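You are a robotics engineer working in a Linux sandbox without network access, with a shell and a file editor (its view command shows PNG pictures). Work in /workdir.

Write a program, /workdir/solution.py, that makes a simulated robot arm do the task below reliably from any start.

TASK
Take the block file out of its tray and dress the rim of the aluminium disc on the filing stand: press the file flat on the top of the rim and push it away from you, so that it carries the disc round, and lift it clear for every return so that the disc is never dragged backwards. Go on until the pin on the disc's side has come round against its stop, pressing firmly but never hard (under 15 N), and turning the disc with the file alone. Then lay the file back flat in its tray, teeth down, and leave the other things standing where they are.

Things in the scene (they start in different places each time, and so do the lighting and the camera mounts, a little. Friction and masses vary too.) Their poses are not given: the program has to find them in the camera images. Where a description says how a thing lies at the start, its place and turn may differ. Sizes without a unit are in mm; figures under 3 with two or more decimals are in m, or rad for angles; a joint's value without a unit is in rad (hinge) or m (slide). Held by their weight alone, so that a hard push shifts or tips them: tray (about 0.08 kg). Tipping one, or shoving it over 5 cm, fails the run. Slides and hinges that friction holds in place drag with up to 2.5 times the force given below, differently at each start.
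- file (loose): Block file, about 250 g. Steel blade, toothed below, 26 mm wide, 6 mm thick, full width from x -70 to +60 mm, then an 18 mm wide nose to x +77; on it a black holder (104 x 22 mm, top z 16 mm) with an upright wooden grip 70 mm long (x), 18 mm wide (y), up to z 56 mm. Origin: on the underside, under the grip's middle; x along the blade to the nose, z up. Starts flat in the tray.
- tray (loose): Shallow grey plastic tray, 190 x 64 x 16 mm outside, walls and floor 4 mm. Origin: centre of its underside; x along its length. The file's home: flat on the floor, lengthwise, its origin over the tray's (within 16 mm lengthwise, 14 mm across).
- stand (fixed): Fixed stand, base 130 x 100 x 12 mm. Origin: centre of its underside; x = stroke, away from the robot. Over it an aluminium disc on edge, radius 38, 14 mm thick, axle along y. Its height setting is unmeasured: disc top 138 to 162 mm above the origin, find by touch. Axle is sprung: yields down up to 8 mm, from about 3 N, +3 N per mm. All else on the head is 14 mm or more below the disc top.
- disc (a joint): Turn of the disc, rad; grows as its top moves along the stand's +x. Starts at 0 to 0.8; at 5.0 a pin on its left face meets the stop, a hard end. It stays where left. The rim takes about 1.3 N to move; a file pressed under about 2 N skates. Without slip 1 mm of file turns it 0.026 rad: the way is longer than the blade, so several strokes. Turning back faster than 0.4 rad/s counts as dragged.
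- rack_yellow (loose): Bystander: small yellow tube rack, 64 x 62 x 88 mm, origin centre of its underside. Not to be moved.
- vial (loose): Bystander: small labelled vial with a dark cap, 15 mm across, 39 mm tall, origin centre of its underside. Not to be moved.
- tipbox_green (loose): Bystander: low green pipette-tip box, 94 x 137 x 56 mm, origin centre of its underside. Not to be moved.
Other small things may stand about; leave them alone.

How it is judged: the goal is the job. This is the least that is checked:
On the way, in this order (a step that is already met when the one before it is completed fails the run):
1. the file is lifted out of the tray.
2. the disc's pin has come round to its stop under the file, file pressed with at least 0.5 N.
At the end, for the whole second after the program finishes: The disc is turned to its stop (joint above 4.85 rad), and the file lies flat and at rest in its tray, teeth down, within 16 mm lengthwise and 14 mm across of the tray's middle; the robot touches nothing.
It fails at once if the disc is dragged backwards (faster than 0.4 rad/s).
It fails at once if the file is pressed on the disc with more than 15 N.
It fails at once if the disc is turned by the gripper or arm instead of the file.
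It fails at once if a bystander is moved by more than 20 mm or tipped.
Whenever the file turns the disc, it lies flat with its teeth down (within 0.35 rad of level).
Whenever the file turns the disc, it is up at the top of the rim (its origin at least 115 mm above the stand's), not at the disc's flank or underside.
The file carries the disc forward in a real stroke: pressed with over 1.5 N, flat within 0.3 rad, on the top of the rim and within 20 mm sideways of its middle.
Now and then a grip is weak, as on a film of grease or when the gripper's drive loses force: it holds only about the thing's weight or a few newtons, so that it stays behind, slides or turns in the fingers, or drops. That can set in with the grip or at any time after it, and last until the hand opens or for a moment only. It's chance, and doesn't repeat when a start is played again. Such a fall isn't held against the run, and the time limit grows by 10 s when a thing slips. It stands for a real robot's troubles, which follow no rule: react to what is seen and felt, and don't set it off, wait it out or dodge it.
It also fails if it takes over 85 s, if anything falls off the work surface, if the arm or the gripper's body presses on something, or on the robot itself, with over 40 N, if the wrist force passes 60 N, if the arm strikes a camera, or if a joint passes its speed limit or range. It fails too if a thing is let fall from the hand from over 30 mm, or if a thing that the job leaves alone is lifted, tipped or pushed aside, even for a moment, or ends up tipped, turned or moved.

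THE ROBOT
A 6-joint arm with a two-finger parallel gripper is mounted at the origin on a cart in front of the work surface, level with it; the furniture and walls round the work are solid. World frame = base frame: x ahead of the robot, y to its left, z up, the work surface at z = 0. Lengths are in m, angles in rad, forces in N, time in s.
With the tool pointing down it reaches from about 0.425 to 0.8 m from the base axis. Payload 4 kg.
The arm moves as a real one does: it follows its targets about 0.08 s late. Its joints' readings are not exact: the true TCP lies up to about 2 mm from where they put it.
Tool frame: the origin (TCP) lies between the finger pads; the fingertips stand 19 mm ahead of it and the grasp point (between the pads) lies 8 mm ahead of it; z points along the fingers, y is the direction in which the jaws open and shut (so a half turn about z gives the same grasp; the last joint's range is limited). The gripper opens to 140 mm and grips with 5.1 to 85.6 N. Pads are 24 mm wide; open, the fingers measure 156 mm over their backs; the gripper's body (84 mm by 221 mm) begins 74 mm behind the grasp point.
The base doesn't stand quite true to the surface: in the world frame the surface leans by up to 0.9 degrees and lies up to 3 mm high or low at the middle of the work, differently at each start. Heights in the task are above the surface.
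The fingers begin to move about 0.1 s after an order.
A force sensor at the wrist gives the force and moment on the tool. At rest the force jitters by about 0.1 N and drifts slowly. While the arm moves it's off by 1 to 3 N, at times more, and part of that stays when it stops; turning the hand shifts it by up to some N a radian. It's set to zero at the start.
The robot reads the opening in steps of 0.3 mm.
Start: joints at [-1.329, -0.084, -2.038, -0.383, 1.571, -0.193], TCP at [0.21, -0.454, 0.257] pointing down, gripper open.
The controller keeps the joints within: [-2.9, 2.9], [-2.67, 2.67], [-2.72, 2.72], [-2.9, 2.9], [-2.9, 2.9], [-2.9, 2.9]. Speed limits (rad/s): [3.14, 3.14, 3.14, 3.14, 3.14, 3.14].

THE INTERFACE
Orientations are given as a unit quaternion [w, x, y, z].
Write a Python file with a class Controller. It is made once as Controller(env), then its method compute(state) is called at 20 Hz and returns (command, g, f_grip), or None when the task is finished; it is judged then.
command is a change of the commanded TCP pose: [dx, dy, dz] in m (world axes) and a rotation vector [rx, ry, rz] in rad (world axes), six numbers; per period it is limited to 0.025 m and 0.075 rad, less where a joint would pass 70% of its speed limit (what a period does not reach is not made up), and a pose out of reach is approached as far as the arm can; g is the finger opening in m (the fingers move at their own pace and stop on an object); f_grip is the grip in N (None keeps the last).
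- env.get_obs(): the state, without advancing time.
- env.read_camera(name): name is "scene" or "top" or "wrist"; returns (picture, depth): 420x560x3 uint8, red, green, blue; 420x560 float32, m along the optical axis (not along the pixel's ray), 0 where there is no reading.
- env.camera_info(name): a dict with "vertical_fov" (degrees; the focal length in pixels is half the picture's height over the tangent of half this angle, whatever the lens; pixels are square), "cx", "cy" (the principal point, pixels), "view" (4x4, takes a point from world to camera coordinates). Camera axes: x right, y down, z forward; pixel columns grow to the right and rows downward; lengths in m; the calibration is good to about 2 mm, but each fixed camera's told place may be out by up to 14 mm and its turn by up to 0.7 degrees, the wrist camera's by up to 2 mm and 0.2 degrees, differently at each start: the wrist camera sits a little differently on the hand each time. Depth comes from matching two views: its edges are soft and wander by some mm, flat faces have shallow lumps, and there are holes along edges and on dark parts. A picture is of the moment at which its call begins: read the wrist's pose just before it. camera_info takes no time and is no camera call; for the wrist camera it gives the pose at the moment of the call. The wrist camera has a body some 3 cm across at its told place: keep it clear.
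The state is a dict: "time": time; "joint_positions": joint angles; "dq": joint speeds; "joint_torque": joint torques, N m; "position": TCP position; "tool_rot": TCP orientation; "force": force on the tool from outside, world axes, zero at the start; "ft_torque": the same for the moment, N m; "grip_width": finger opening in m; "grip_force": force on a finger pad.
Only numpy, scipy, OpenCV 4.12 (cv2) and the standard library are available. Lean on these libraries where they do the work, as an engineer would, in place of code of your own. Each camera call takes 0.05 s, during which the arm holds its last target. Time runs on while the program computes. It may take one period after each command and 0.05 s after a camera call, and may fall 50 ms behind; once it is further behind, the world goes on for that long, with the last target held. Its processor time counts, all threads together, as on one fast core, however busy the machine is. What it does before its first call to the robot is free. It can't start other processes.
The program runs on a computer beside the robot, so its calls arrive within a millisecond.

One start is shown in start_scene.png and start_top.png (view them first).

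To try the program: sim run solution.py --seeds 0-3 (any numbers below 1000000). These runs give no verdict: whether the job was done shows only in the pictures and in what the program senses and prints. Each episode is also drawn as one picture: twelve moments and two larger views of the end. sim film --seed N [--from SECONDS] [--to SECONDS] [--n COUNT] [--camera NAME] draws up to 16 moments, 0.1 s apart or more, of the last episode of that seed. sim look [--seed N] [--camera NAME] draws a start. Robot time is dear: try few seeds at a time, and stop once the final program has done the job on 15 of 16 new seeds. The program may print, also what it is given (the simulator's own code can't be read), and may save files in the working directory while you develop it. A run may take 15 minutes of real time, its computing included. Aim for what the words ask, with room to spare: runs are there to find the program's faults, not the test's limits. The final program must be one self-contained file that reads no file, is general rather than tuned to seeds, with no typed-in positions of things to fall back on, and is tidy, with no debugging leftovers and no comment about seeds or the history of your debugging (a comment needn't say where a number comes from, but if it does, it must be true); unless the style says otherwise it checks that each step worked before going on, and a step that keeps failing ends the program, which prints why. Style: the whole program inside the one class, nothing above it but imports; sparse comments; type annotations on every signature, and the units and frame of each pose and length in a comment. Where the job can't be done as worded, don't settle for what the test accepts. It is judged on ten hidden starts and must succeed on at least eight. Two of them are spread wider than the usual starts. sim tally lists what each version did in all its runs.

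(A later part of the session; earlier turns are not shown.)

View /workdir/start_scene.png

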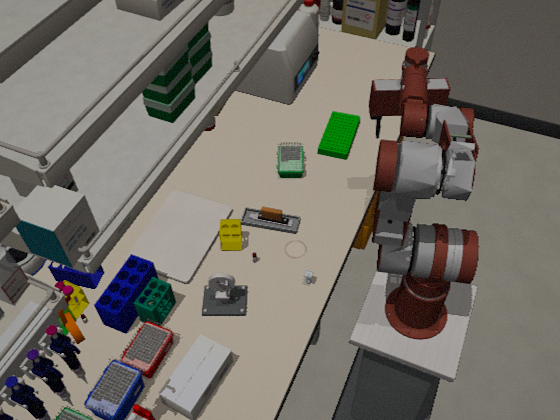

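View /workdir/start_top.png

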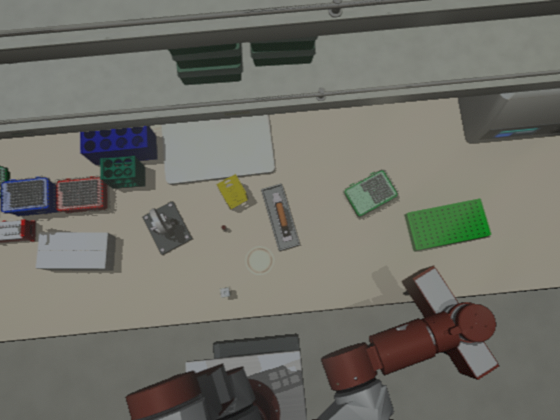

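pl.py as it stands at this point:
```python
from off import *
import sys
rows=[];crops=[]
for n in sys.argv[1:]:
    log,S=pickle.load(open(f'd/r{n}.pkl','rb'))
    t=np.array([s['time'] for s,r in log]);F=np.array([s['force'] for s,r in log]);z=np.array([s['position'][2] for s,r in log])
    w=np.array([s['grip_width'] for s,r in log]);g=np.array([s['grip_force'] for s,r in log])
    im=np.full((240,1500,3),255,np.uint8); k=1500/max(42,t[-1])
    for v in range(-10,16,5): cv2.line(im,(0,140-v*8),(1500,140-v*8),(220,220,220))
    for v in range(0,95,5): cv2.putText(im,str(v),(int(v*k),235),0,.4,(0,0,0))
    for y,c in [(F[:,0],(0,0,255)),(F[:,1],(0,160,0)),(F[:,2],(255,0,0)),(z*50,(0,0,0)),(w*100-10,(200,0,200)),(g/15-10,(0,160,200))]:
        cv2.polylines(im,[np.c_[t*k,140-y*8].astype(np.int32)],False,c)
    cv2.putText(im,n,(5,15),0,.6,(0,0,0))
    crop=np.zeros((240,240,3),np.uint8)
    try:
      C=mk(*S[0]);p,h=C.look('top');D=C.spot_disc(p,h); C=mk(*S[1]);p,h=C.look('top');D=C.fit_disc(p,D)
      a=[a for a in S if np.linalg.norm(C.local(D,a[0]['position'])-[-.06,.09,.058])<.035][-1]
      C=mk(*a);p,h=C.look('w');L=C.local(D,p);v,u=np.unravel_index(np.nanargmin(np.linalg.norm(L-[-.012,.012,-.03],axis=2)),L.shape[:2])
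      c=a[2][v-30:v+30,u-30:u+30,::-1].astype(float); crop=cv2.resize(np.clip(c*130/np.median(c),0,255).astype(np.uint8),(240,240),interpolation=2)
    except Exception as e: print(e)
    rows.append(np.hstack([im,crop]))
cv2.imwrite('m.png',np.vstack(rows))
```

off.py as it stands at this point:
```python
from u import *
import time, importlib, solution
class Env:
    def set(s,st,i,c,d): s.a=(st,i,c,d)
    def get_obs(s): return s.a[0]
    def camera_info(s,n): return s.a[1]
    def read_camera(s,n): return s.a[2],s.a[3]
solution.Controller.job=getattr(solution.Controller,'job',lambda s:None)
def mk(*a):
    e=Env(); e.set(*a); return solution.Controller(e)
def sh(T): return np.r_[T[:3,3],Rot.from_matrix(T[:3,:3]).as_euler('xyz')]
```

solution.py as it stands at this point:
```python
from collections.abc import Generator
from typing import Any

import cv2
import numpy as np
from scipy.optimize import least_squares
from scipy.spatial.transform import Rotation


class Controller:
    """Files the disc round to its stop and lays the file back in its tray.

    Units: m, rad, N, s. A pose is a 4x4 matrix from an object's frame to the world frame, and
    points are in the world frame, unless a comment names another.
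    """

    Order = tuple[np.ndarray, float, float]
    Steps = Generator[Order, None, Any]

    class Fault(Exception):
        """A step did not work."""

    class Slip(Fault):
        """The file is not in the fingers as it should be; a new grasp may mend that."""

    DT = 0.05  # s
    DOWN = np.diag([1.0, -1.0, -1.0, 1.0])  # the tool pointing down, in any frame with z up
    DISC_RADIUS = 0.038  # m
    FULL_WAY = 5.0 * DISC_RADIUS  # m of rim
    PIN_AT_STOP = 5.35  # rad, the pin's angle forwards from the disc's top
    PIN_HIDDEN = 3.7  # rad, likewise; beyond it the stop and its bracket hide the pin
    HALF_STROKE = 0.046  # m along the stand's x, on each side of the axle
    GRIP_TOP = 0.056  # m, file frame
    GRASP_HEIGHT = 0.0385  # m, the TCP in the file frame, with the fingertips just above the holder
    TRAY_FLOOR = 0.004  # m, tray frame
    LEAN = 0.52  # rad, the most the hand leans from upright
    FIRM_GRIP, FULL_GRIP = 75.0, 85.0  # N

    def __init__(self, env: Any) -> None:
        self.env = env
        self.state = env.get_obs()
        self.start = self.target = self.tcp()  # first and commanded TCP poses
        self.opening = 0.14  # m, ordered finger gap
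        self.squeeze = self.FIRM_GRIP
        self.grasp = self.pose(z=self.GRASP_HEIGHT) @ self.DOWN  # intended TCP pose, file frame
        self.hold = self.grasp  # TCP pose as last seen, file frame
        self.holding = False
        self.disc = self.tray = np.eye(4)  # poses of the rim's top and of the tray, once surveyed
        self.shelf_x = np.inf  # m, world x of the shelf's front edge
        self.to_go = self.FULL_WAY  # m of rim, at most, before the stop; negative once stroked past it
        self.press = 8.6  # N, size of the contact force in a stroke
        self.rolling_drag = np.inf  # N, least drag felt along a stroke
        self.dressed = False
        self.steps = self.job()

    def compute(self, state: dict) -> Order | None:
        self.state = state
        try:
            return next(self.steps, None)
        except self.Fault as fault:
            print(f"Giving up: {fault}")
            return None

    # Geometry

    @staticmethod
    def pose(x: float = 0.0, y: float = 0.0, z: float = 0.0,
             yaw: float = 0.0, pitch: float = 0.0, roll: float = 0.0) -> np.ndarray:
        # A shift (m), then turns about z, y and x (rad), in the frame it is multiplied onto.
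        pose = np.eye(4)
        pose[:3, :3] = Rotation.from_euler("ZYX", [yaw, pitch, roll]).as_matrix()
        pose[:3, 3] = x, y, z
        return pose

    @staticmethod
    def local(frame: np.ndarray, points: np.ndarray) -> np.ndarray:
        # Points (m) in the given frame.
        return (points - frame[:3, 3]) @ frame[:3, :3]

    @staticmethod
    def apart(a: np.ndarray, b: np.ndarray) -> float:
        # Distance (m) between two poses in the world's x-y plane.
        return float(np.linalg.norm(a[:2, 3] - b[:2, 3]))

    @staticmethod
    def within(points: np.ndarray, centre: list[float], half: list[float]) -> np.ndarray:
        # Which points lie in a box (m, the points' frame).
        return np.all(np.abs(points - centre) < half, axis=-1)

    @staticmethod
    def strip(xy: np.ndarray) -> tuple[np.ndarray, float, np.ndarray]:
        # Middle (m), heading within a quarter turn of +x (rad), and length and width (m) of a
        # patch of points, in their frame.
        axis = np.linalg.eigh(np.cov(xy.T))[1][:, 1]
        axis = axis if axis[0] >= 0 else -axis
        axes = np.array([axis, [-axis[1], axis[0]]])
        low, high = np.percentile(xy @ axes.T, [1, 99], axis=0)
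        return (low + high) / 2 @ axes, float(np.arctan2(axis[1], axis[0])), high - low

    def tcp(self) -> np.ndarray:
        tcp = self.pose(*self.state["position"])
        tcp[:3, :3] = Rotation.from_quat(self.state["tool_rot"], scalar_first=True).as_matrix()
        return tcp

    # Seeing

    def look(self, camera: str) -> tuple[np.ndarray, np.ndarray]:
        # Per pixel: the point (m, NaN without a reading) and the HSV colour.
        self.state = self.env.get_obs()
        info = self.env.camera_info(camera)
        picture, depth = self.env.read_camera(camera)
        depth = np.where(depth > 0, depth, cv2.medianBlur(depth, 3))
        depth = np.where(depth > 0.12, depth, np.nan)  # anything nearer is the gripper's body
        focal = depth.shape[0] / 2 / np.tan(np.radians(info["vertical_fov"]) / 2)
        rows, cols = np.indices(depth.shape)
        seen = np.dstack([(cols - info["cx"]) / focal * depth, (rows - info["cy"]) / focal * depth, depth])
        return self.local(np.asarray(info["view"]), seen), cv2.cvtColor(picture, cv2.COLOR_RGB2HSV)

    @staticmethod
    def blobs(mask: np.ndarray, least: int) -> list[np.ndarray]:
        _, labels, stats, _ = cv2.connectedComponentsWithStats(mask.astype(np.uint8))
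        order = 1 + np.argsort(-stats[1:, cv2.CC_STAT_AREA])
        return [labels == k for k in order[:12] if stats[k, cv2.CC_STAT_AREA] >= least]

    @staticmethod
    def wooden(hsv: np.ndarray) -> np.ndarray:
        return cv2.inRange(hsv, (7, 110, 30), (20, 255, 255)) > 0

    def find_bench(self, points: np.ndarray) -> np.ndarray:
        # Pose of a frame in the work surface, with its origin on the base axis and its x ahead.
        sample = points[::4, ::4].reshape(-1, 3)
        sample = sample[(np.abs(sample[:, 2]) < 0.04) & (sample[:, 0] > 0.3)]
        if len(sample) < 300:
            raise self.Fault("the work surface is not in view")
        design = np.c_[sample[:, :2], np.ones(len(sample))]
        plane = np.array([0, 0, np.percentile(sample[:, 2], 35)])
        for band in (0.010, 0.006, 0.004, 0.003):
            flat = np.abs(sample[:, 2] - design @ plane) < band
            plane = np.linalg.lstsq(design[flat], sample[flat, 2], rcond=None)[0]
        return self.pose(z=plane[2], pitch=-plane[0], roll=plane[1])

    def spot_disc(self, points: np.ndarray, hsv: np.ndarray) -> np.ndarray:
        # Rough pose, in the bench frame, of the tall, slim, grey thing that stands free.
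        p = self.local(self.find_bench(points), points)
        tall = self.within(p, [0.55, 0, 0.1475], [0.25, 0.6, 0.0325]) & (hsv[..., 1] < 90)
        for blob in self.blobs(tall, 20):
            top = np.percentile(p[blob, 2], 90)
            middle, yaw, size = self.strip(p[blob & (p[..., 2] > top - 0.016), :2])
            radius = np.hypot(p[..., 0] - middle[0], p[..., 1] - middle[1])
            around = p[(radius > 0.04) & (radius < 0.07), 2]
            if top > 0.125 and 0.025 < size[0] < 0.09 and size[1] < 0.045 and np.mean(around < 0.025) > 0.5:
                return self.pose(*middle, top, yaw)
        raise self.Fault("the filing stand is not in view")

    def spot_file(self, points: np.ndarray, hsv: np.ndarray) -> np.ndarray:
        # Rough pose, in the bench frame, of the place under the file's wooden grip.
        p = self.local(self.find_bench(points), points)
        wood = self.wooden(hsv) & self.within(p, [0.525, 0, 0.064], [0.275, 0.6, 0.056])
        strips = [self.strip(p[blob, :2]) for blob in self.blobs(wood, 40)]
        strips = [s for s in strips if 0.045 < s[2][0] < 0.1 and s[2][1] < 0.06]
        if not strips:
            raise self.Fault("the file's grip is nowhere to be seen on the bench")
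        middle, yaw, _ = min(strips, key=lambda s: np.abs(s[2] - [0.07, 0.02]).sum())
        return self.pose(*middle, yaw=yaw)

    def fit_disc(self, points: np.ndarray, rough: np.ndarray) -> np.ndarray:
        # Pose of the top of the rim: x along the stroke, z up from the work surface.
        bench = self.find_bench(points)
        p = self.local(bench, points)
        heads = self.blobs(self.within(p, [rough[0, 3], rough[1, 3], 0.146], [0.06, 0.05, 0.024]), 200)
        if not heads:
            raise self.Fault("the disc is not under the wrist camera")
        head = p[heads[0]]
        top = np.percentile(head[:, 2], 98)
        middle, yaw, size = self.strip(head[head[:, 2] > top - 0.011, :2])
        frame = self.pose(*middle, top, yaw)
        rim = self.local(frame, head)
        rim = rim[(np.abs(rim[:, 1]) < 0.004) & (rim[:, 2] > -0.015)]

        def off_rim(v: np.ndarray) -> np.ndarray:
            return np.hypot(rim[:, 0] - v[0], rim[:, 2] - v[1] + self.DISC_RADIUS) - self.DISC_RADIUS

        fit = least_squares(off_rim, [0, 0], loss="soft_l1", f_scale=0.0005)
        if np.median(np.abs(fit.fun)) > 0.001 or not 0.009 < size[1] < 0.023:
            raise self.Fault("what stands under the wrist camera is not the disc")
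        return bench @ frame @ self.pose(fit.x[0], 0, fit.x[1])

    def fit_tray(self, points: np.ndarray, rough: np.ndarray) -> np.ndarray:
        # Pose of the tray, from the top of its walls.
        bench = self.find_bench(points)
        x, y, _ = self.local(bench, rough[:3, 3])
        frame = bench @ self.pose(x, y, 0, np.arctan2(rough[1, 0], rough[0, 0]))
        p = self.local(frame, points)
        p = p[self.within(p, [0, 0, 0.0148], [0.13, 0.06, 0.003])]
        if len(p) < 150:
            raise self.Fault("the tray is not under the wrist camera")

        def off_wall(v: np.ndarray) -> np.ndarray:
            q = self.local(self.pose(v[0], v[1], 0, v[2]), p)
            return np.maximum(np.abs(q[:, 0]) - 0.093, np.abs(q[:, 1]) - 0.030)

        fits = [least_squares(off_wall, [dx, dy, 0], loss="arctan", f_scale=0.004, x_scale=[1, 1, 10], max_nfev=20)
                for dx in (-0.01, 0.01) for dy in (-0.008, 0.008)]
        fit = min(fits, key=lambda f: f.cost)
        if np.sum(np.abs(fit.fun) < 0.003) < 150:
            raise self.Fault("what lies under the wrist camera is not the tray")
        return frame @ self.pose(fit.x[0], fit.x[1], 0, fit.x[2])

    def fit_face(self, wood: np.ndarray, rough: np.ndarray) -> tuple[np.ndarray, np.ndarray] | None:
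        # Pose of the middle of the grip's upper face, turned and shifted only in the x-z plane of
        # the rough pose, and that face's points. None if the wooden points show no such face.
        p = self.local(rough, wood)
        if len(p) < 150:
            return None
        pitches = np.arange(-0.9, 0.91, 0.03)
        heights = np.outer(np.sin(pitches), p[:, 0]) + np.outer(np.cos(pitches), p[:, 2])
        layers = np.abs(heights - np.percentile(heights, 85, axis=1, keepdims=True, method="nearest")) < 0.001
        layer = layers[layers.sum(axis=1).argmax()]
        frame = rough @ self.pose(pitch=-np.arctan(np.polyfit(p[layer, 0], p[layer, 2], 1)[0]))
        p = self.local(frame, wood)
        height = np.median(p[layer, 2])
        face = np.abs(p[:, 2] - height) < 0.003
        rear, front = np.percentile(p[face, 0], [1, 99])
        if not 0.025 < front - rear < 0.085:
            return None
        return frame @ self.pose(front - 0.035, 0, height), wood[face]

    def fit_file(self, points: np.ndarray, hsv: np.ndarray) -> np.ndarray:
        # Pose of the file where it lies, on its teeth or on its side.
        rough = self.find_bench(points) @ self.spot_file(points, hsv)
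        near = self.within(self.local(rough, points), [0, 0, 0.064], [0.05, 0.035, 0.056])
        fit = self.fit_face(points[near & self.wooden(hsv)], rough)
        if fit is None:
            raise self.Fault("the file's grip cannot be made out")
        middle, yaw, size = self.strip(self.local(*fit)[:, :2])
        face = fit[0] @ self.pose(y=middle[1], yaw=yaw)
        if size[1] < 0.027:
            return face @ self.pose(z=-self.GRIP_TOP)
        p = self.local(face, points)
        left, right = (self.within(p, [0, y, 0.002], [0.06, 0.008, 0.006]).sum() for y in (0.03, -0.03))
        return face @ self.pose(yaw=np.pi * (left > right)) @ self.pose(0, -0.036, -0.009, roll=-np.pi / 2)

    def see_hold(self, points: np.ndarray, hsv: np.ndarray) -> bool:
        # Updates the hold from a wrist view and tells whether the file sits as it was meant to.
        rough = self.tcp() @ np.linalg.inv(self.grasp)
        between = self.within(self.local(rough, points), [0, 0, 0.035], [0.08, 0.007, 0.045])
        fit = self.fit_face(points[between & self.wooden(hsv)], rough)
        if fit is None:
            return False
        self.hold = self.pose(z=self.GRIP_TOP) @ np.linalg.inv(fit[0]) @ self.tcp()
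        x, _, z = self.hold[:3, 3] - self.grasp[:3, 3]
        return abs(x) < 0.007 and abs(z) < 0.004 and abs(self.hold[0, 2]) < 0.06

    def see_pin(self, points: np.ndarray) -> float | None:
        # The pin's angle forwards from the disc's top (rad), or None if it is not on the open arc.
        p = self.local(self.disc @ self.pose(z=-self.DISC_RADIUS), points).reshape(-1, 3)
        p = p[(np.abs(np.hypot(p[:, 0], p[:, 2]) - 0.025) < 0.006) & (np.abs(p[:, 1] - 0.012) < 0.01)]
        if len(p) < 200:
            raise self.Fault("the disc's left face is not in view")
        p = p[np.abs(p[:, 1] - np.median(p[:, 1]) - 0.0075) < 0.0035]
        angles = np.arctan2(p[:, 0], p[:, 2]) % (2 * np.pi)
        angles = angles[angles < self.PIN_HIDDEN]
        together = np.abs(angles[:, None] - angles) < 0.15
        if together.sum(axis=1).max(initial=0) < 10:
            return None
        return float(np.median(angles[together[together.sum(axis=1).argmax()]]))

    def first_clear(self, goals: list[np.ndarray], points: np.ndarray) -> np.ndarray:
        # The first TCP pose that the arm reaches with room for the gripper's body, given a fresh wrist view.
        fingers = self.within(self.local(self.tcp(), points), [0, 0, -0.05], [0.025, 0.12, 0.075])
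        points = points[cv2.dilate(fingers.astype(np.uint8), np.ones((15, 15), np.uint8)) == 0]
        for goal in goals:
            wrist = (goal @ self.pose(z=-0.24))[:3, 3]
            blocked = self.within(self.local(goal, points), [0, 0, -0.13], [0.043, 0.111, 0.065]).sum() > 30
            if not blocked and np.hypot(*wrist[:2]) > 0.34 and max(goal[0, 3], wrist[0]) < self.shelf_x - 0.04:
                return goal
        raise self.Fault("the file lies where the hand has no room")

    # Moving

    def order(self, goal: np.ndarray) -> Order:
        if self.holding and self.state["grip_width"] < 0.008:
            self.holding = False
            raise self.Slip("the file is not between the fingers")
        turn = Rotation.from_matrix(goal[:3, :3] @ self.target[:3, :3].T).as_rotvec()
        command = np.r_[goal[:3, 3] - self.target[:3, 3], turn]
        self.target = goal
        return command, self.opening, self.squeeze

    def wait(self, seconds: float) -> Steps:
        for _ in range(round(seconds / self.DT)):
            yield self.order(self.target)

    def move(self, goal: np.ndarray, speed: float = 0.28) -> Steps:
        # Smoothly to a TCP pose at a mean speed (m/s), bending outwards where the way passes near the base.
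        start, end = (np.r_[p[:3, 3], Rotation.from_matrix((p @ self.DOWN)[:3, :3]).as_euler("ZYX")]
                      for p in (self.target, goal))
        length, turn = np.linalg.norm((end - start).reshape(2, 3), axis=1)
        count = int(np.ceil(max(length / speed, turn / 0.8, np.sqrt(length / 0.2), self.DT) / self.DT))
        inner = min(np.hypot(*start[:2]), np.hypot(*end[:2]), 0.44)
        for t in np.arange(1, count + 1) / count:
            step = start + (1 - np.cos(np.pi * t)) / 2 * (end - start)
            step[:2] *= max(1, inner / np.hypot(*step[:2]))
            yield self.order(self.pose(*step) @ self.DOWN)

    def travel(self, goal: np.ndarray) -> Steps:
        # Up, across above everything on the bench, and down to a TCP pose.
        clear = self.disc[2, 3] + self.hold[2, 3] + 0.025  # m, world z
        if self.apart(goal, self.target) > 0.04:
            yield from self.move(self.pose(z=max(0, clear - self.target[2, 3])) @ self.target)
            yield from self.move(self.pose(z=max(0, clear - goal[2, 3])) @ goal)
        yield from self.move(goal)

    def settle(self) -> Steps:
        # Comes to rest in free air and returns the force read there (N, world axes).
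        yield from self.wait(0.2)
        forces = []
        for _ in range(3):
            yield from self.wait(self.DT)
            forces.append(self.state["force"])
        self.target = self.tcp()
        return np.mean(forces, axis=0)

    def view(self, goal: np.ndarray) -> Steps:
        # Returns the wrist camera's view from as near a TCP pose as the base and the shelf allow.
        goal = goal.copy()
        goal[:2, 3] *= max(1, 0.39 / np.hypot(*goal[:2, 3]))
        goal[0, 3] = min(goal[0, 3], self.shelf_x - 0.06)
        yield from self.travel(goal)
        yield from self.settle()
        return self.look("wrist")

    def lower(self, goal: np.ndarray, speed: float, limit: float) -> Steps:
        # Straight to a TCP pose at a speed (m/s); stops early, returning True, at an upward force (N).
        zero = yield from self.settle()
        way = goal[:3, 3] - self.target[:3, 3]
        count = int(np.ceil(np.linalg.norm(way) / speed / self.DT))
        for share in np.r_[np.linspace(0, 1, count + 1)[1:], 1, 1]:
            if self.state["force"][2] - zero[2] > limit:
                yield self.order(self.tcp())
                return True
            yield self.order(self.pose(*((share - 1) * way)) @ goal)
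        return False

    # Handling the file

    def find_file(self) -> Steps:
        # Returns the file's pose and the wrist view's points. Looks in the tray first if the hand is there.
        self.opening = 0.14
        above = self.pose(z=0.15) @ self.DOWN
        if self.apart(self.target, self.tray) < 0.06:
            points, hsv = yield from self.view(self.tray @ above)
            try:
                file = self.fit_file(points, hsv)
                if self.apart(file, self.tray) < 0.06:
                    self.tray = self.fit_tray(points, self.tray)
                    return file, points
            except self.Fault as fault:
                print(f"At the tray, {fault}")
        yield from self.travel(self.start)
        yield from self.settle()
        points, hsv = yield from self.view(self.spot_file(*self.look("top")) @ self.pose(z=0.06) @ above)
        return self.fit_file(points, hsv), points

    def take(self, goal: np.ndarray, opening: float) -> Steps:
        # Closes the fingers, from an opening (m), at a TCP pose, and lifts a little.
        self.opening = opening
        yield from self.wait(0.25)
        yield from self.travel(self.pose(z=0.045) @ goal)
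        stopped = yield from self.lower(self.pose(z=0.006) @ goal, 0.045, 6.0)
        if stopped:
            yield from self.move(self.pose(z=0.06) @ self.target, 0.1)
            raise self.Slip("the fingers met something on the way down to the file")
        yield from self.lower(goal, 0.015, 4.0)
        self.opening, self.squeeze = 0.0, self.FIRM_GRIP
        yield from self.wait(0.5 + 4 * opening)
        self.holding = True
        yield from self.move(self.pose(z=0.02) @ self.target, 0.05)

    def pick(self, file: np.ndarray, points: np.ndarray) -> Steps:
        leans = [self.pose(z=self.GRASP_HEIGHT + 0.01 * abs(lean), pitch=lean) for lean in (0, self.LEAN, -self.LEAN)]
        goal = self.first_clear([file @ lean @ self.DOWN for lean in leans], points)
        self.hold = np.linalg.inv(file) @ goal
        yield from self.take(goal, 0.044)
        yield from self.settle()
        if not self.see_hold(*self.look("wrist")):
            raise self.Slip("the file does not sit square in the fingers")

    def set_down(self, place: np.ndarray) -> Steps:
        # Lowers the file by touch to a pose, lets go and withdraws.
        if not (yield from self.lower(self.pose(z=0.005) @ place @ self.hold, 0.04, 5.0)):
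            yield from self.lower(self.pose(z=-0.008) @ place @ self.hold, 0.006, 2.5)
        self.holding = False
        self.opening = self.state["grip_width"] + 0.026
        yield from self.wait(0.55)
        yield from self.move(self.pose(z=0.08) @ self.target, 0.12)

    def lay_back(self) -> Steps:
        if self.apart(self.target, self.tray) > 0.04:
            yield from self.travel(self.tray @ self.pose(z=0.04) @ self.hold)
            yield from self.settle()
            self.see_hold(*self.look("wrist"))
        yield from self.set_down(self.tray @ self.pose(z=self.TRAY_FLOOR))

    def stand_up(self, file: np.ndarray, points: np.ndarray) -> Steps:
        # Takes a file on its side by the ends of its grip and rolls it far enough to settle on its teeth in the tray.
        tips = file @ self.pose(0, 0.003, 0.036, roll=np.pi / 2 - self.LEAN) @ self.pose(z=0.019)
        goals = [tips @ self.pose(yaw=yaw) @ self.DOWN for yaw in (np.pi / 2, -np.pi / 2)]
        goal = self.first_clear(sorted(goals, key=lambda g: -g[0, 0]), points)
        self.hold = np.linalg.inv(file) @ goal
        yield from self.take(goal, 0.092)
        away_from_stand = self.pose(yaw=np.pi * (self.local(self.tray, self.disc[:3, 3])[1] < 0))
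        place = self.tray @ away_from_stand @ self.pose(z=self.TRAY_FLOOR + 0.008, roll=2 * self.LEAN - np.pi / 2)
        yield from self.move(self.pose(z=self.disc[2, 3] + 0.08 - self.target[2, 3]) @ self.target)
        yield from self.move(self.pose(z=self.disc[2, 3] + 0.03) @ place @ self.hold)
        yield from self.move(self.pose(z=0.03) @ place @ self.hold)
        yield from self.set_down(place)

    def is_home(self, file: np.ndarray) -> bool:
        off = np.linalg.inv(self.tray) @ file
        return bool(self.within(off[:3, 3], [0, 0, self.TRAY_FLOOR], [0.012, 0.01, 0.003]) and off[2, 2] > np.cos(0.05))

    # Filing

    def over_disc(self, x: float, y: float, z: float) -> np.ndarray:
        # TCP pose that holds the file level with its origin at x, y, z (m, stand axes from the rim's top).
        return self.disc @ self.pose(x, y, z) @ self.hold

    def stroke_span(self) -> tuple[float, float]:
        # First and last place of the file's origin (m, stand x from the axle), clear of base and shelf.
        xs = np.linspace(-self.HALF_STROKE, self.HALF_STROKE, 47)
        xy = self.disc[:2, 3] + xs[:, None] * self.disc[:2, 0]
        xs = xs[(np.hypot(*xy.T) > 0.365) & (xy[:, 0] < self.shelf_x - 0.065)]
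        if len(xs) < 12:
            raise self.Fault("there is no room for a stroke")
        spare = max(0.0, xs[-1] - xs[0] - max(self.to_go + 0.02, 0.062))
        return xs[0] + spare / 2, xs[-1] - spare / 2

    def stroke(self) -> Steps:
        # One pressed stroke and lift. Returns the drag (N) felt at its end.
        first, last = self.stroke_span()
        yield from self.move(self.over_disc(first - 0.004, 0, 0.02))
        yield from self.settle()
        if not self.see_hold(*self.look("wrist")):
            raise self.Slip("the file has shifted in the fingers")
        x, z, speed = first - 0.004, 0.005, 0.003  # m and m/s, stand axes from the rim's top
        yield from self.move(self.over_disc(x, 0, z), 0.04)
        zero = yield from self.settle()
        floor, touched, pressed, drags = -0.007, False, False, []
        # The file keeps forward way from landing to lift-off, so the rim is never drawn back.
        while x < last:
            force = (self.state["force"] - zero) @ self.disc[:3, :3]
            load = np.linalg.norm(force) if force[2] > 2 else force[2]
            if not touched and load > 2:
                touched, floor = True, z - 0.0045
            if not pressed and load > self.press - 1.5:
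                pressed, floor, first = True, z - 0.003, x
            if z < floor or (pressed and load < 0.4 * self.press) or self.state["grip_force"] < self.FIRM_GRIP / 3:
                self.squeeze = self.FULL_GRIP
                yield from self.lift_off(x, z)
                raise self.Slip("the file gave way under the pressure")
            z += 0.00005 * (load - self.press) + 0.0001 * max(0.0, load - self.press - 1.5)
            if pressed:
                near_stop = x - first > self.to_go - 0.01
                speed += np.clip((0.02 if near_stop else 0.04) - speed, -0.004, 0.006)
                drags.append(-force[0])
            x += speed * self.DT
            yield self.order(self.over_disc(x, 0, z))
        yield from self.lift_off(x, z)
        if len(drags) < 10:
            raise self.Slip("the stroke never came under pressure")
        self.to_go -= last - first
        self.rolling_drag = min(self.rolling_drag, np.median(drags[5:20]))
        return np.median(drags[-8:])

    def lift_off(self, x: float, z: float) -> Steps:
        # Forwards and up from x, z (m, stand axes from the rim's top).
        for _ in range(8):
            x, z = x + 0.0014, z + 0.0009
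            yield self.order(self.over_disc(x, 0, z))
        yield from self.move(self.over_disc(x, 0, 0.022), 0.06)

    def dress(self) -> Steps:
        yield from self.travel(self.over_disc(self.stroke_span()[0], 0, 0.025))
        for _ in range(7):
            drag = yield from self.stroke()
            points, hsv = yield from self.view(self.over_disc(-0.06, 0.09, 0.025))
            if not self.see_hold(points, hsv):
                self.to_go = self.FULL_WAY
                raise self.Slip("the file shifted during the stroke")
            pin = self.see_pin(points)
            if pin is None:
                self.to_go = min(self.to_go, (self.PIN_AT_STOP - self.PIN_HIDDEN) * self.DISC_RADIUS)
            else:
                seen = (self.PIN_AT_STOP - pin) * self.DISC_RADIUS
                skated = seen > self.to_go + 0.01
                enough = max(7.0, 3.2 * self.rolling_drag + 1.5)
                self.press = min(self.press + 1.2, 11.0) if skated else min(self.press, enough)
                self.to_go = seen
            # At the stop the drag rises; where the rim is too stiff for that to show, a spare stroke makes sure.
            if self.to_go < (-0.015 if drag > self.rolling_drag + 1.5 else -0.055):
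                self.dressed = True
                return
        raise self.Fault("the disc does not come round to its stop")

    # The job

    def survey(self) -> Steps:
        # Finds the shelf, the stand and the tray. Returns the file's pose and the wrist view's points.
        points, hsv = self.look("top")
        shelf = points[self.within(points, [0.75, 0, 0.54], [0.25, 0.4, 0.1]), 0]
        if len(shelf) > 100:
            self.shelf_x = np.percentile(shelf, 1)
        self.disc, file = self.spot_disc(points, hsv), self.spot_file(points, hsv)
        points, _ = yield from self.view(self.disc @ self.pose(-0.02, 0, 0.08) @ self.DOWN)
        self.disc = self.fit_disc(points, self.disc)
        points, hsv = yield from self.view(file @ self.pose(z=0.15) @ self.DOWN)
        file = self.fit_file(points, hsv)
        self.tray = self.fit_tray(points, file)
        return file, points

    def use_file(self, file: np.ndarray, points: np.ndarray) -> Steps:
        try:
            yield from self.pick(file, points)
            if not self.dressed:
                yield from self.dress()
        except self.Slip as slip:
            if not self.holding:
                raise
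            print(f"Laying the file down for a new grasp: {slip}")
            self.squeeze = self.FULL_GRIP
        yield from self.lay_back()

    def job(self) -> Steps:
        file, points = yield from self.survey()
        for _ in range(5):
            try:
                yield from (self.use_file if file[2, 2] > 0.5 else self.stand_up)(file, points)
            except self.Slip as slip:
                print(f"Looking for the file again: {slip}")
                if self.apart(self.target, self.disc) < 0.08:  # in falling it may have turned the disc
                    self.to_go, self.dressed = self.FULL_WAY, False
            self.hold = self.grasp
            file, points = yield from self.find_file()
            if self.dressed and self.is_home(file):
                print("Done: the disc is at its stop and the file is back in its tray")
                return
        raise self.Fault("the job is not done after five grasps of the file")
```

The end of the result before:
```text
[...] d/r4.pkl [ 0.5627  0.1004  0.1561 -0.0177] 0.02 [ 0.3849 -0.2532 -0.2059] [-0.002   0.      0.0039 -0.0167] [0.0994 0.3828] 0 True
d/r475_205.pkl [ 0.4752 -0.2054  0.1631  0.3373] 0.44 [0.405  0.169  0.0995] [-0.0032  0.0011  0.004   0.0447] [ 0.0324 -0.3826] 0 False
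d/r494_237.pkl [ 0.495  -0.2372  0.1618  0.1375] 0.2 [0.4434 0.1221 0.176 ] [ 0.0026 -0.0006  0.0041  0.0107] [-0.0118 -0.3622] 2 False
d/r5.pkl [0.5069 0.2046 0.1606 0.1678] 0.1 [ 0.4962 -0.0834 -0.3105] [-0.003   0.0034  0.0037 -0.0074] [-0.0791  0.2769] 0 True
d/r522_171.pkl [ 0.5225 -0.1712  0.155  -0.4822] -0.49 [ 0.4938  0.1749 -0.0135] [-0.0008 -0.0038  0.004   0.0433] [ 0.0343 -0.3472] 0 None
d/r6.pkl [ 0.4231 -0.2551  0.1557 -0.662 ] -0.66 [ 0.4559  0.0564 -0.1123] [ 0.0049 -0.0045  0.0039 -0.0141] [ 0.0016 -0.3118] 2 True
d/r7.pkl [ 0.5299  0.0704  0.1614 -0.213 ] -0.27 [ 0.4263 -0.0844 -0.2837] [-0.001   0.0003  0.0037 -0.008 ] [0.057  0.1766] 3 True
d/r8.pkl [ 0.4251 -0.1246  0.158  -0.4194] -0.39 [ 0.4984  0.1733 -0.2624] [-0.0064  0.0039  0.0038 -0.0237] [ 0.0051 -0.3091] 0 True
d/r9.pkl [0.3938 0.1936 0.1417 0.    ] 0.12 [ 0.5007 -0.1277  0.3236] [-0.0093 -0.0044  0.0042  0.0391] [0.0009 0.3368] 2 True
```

```bash
cd /workdir; rm d/r*_*.pkl; cat solution.py wrap.txt weak.txt > t.py; sim run t.py --seeds 40-43 | grep -v -e printed; python3 pl.py $(cd d; ls r*_*.pkl | sed 's/^r//; s/.pkl//')
```

View /workdir/m.png

```text
seed 40: ran (54.15 s, 0.05 s of it while the program computed)
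  peaks (forces smoothed over 0.04 s; joint_speed as a share of its limit): {'wrist_N': 10.44, 'joint_speed': 0.49}
    t 5.4 file [ 519.18  -130.337    3.077] up [0.014 0.008 1.   ]
    weak at 15.65 [-0.024  0.001  0.036]
    Laying the file down for a new grasp: the file gave way under the pressure
    t 23.0 file [10.708 -2.018  4.179] up [0.015 0.008 1.   ]
    t 37.1 pin None to_go 0.097 press 8.6
    t 45.2 pin None to_go -0.021 press 8.6
    t 52.8 file [-0.254  0.464  4.117] up [0.015 0.008 1.   ]
    Done: the disc is at its stop and the file is back in its tray
    log 360_252 t 52.75
seed 41: ran (53.35 s, 0.05 s of it while the program computed)
  peaks (forces smoothed over 0.04 s; joint_speed as a share of its limit): {'wrist_N': 10.26, 'joint_speed': 0.49}
    t 5.0 file [404.992 169.034   3.456] up [-0.    0.02  1.  ]
    weak at 15.35 [-0.027 -0.     0.036]
    Laying the file down for a new grasp: the file gave way under the pressure
    t 22.6 file [7.671 0.863 3.933] up [-0.003  0.019  1.   ]
    t 36.6 pin None to_go 0.097 press 8.6
    t 44.8 pin None to_go -0.021 press 8.6
    t 52.0 file [ 0.15  -1.084  4.013] up [-0.001  0.02   1.   ]
    Done: the disc is at its stop and the file is back in its tray
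    log 475_205 t 51.95
seed 42: ran (76.58 s, 0.07 s of it while the program computed)
  peaks (forces smoothed over 0.04 s; joint_speed as a share of its limit): {'wrist_N': 8.64, 'joint_speed': 0.44}
    t 4.7 file [443.664 122.443   8.723] up [-0.002 -0.004  1.   ]
    weak at 8.45 [-0.001  0.363 -0.116]
    Laying the file down for a new grasp: the file gave way under the pressure
    t 20.6 file [0.695 0.878 4.061] up [ 0.002 -0.004  1.   ]
    Laying the file down for a new grasp: the file does not sit square in the fingers
    t 30.3 file [ 0.177 -0.555  4.018] up [-0.001 -0.004  1.   ]
    Laying the file down for a new grasp: the file gave way under the pressure
    t 46.0 file [-4.91   0.841  4.09 ] up [-0.002 -0.004  1.   ]
    t 60.0 pin 3.57 to_go 0.097 press 8.6
    t 68.2 pin None to_go -0.021 press 7.9
    t 75.2 file [-0.601 -0.049  4.016] up [-0.    -0.004  1.   ]
    Done: the disc is at its stop and the file is back in its tray
    log 495_237 t 75.15
seed 43: ran (59.91 s, 0.06 s of it while the program computed)
  peaks (forces smoothed over 0.04 s; joint_speed as a share of its limit): {'wrist_N': 10.19, 'joint_speed': 0.49}
    t 4.4 file [493.83  174.921   5.252] up [-0.006  0.01   1.   ]
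    weak at 14.7 [-0.012 -0.     0.037]
    Laying the file down for a new grasp: the file gave way under the pressure
    t 21.4 file [10.532  0.978  3.992] up [-0.004  0.01   1.   ]
    t 35.2 pin None to_go 0.097 press 8.6
    t 43.3 pin None to_go -0.021 press 8.6
    t 51.5 pin None to_go -0.084 press 8.6
    t 58.5 file [-0.495 -0.751  3.957] up [-0.004  0.01   1.   ]
    Done: the disc is at its stop and the file is back in its tray
    log 522_171 t 58.5
seed 40 drawn, picture: /workdir/pics/film_43_40.png
seed 41 drawn, picture: /workdir/pics/film_43_41.png
seed 42 drawn, picture: /workdir/pics/film_43_42.png
seed 43 drawn, picture: /workdir/pics/film_43_43.png
4 run
```

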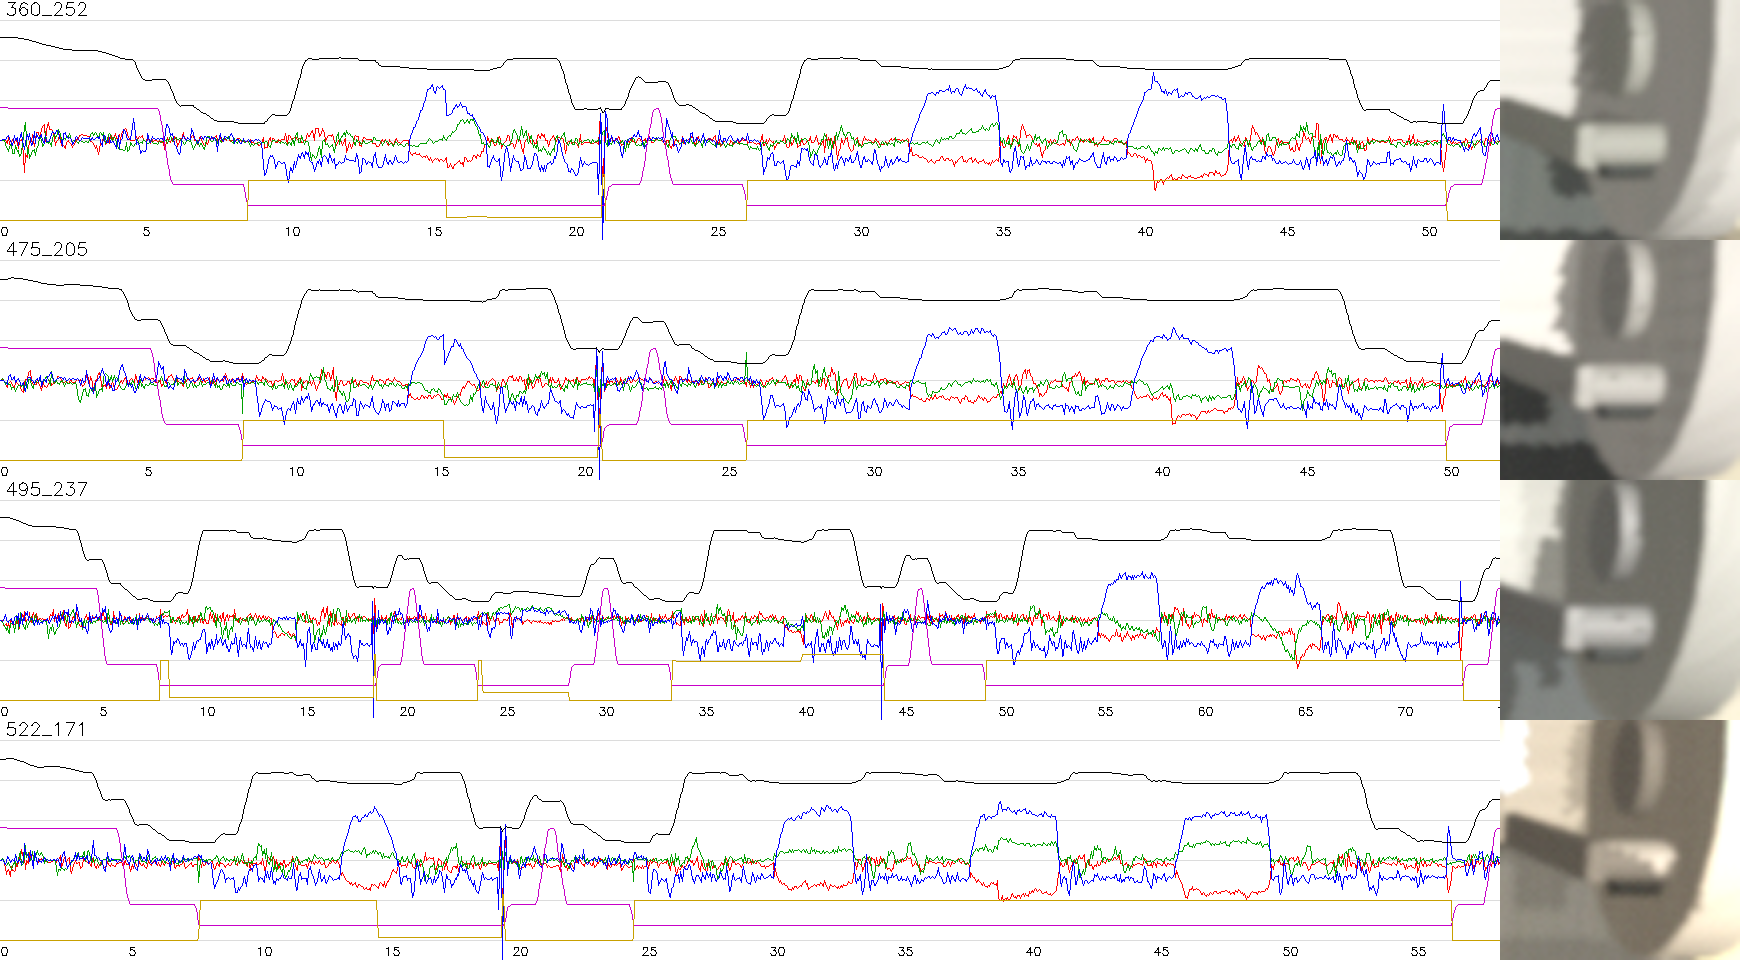

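```bash
cd /workdir; cat > an3.py <<'E'
from off import *
import sys
for f in sys.argv[1:]:
    log,S=pickle.load(open(f,'rb'))
    C=mk(*S[0]);p,h=C.look('top');D=C.spot_disc(p,h); C=mk(*S[1]);p,h=C.look('top');D=C.fit_disc(p,D)
    print(f)
    for a in S[3:]:
        if .01<a[0]['grip_width']<.019:
            c=mk(*a); ok=c.see_hold(*c.look('w'))
            if not ok: print('  hold',round(a[0]['time'],1),sh(c.hold)[[0,2,4]])
    F=np.array([s['force'] for s,r in log[:-1]])@D[:3,:3]; cm=np.array([r[0][:3] for s,r in log[:-1]])@D[:3,:3]; t=[s['time'] for s,r in log]
    creep=abs(cm[:,0]-.00015)<1e-6
    from scipy import ndimage as ndi
    lab,n=ndi.label(creep)
    for k in range(1,n+1):
        i=np.where(lab==k)[0]
        if len(i)<5: continue
        zero=F[i[0]-2:i[0]+1].mean(0); j=i[-1]+1; e=j
        while abs(cm[e,2]-.0009)>1e-6: e+=1
        ld=np.linalg.norm(F[j:e]-zero,axis=1); z=np.cumsum(cm[j:e,2])*1e3
        l0=(F[i]-zero)[:,2]; tt=np.argmax(l0>2)
        print('  t %.1f land z %.1f from touch %.1f'%(t[j],5+cm[i,2].sum()*1e3,cm[i[tt:],2].sum()*1e3), 'load min %.1f max %.1f zmin %.2f n %d'%(ld.min(),ld.max(),z.min(),len(z)) if len(z) else '')
E
python3 an3.py d/r*_*.pkl
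```

```text
d/r360_252.pkl
  hold 20.6 [ 0.0005  0.0366 -0.1478]
  t 14.9 land z -2.0 from touch -1.8 load min 3.8 max 10.0 zmin -2.22 n 43
  t 32.5 land z -1.8 from touch -1.8 load min 7.5 max 10.1 zmin -0.08 n 49
  t 40.1 land z -2.0 from touch -1.8 load min 7.1 max 11.6 zmin -0.11 n 58
d/r475_205.pkl
  hold 20.1 [ 0.0013  0.0354 -0.213 ]
  t 14.7 land z -2.2 from touch -1.7 load min 3.7 max 9.4 zmin -2.22 n 39
  t 32.0 land z -2.4 from touch -1.4 load min 7.2 max 9.7 zmin -0.12 n 49
  t 39.7 land z -2.1 from touch -1.5 load min 7.4 max 11.3 zmin -0.13 n 58
d/r495_237.pkl
  hold 18.2 [0.0006 0.0377 0.1246]
  hold 25.1 [ 0.0013  0.0584 -0.0006]
  hold 43.6 [0.0061 0.0382 0.1255]
  t 14.7 land z -5.1 from touch -4.6 
  t 40.1 land z -5.0 from touch -4.4 
  t 55.5 land z -1.6 from touch -1.4 load min 7.4 max 9.6 zmin -0.26 n 49
  t 63.0 land z -1.5 from touch -1.1 load min 5.4 max 11.1 zmin -0.19 n 60
d/r522_171.pkl
  hold 19.0 [ 0.0012  0.036  -0.1818]
  t 13.7 land z -1.5 from touch -1.3 load min 3.4 max 9.5 zmin -1.80 n 37
  t 30.6 land z -1.6 from touch -0.9 load min 7.4 max 9.6 zmin -0.28 n 49
  t 38.2 land z -1.8 from touch -1.2 load min 7.4 max 10.8 zmin -0.28 n 58
  t 46.1 land z -1.4 from touch -0.7 load min 7.2 max 9.6 zmin -0.13 n 64
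```

```bash
cd /workdir; python3 - <<'E'
s=open('solution.py').read()
def rep(a,b):
    global s
    assert s.count(a)==1,a
    s=s.replace(a,b)
rep("touched, floor = True, z - 0.0045","touched, floor = True, z - 0.0035")
rep("True, z - 0.003, x","True, z - 0.0012, x")
rep("load < 0.4 * self.press","load < self.press / 2")
rep("x, z, speed = first - 0.004, 0.005, 0.003","x, y, z, speed = first - 0.004, 0.0, 0.005, 0.003")
rep("yield from self.move(self.over_disc(x, 0, z), 0.04)","yield from self.move(self.over_disc(x, y, z), 0.04)")
rep('''                drags.append(-force[0])
            x += speed * self.DT
            yield self.order(self.over_disc(x, 0, z))
        yield from self.lift_off(x, z)''','''                y = np.clip(y + 0.00003 * force[1], -0.003, 0.003)
                drags.append(-force[0])
            x += speed * self.DT
            yield self.order(self.over_disc(x, y, z))
        yield from self.lift_off(x, y, z)''')
rep("                yield from self.lift_off(x, z)","                yield from self.lift_off(x, y, z)")
rep('''    def lift_off(self, x: float, z: float) -> Steps:
        # Forwards and up from x, z (m, stand axes from the rim's top).''','''    def lift_off(self, x: float, y: float, z: float) -> Steps:
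        # Forwards and up from x, y, z (m, stand axes from the rim's top).''')
rep('''            yield self.order(self.over_disc(x, 0, z))
        yield from self.move(self.over_disc(x, 0, 0.022), 0.06)''','''            yield self.order(self.over_disc(x, y, z))
        yield from self.move(self.over_disc(x, y, 0.025), 0.06)''')
rep('''        if not (yield from self.lower(self.pose(z=0.005) @ place @ self.hold, 0.04, 5.0)):
            yield from self.lower(self.pose(z=-0.008) @ place @ self.hold, 0.006, 2.5)
''','''        goal = place @ self.hold
        yield from self.move(self.pose(z=max(0.005, self.target[2, 3] - goal[2, 3])) @ goal)
        yield from self.lower(self.pose(z=0.005) @ goal, 0.04, 5.0)
        yield from self.lower(self.pose(z=-0.008) @ goal, 0.006, 2.5)
''')
rep('''        # Straight to a TCP pose at a speed (m/s); stops early, returning True, at an upward force (N).''','''        # Straight to a TCP pose, without turning, at a speed (m/s). Stops early, returning True,
        # at an upward force (N).''')
rep('''        stopped = yield from self.lower(self.pose(z=0.006) @ goal, 0.045, 6.0)
        if stopped:''','''        if (yield from self.lower(self.pose(z=0.006) @ goal, 0.045, 6.0)):''')
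rep('''        clear = self.disc[2, 3] + self.hold[2, 3] + 0.025  # m, world z''','''        clear = self.disc[2, 3] + self.hold[2, 3] + 0.025  # m, world z''')
open('solution.py','w').write(s)
E
cat > drop.txt <<'E'
    _t0=None; _td=None
    def _hook(s,st,r):
        if r is None: return r
        if s._td is None and s.holding and .09<s.apart(s.target,s.tray) and s.apart(s.target,s.disc)>.13:
            s._td=st['time']; print('drop at',s._td)
        if s._td and st['time']-s._td<.35: return (r[0],.021,r[2])
        return r
E
rm d/r*_*.pkl; cat solution.py wrap.txt drop.txt > t.py; sim run t.py --seeds 44-47 | grep -v -e printed
```

```text
seed 44: ran (42.95 s, 0.05 s of it while the program computed)
  peaks (forces smoothed over 0.04 s; joint_speed as a share of its limit): {'wrist_N': 13.4, 'joint_speed': 0.41}
    t 4.5 file [ 430.251 -125.867    5.342] up [-0.002  0.018  1.   ]
    t 18.1 pin 2.93 to_go 0.098 press 8.6
    t 25.9 pin None to_go -0.000 press 7.0
    t 34.2 pin None to_go -0.063 press 7.0
    t 41.5 file [-0.803 -0.025  3.521] up [-0.001  0.017  1.   ]
    Done: the disc is at its stop and the file is back in its tray
    log 415_52 t 41.55
seed 45: ran (54.81 s, 0.06 s of it while the program computed)
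  peaks (forces smoothed over 0.04 s; joint_speed as a share of its limit): {'wrist_N': 33.53, 'joint_speed': 0.47}
    t 5.5 file [ 396.157 -153.143    5.958] up [0.006 0.005 1.   ]
    drop at 11.55
    Looking for the file again: the file is not between the fingers
    t 17.5 file [ 50.391 137.942  11.988] up [ 0.255 -0.967  0.004]
    t 35.5 file [ -2.363  42.669 -15.664] up [0.008 0.005 1.   ]
    Looking for the file again: the fingers met something on the way down to the file
    t 41.5 file [ -2.513  42.631 -15.662] up [0.009 0.005 1.   ]
    Looking for the file again: the fingers met something on the way down to the file
    t 47.5 file [ -3.088  42.261 -15.748] up [0.008 0.005 1.   ]
    Looking for the file again: the fingers met something on the way down to the file
    t 53.4 file [ -3.051  42.452 -15.8  ] up [0.008 0.005 1.   ]
    Giving up: the job is not done after five grasps of the file
    log 400_253 t 53.4
seed 46: ran (45.4 s)
  peaks (forces smoothed over 0.04 s; joint_speed as a share of its limit): {'wrist_N': 12.44, 'joint_speed': 0.43}
    t 4.2 file [428.75  146.203   0.523] up [-0.005  0.012  1.   ]
    drop at 10.15
    Looking for the file again: the file is not between the fingers
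    t 14.9 file [ -26.133 -173.648   -0.505] up [-0.003  0.012  1.   ]
    t 28.8 pin 3.47 to_go 0.097 press 8.6
    t 37.0 pin None to_go -0.021 press 7.2
    t 44.0 file [-0.046 -0.324  4.123] up [-0.004  0.012  1.   ]
    Done: the disc is at its stop and the file is back in its tray
    log 439_203 t 44.05
seed 47: ran (53.5 s, 0.05 s of it while the program computed)
  peaks (forces smoothed over 0.04 s; joint_speed as a share of its limit): {'wrist_N': 26.28, 'joint_speed': 0.45}
    t 4.7 file [464.855 247.735  -0.6  ] up [0.003 0.012 1.   ]
    drop at 10.5
    Looking for the file again: the file is not between the fingers
    t 16.2 file [ -55.819 -116.06    10.708] up [-0.205  0.979 -0.011]
    t 34.9 file [  0.286 -44.809 -15.831] up [0.033 0.021 0.999]
    Looking for the file again: the fingers met something on the way down to the file
    t 40.6 file [  1.602 -43.677 -16.185] up [0.032 0.02  0.999]
    Looking for the file again: the fingers met something on the way down to the file
    t 46.4 file [  3.761 -42.718 -16.463] up [0.03  0.019 0.999]
    Looking for the file again: the fingers met something on the way down to the file
    t 52.1 file [  5.74  -41.825 -16.665] up [0.03  0.019 0.999]
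    Giving up: the job is not done after five grasps of the file
    log 428_136 t 52.1
seed 44 drawn, picture: /workdir/pics/film_47_44.png
seed 45 drawn, picture: /workdir/pics/film_47_45.png
seed 46 drawn, picture: /workdir/pics/film_47_46.png
seed 47 drawn, picture: /workdir/pics/film_47_47.png
4 run
```

```bash
cd /workdir; sim film --seed 45 --from 21 --to 36 --n 16 --camera wrist; python3 pl.py 400_253 428_136 415_52 439_203; cp m.png m2.png; ls -t pics | head -1
```

View /workdir/m2.png

```text
picture: /workdir/pics/part_0_45.png
list index out of range
list index out of range
list index out of range
part_0_45.png
```

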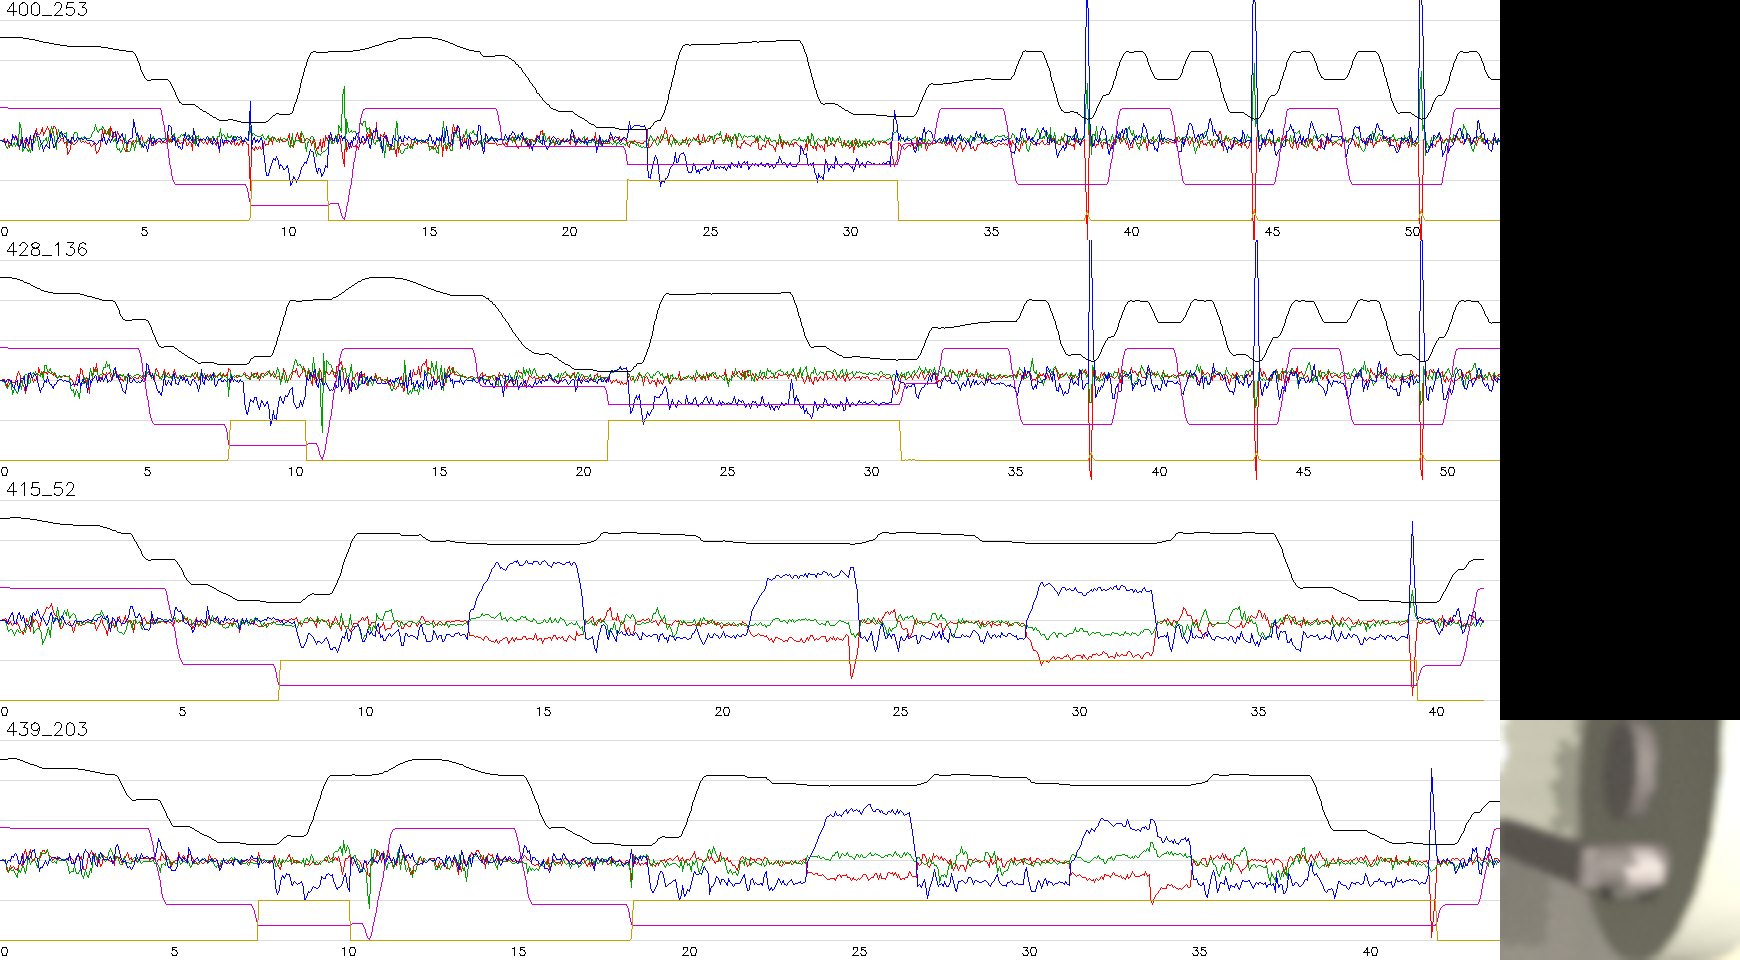

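View /workdir/pics/part_0_45.png

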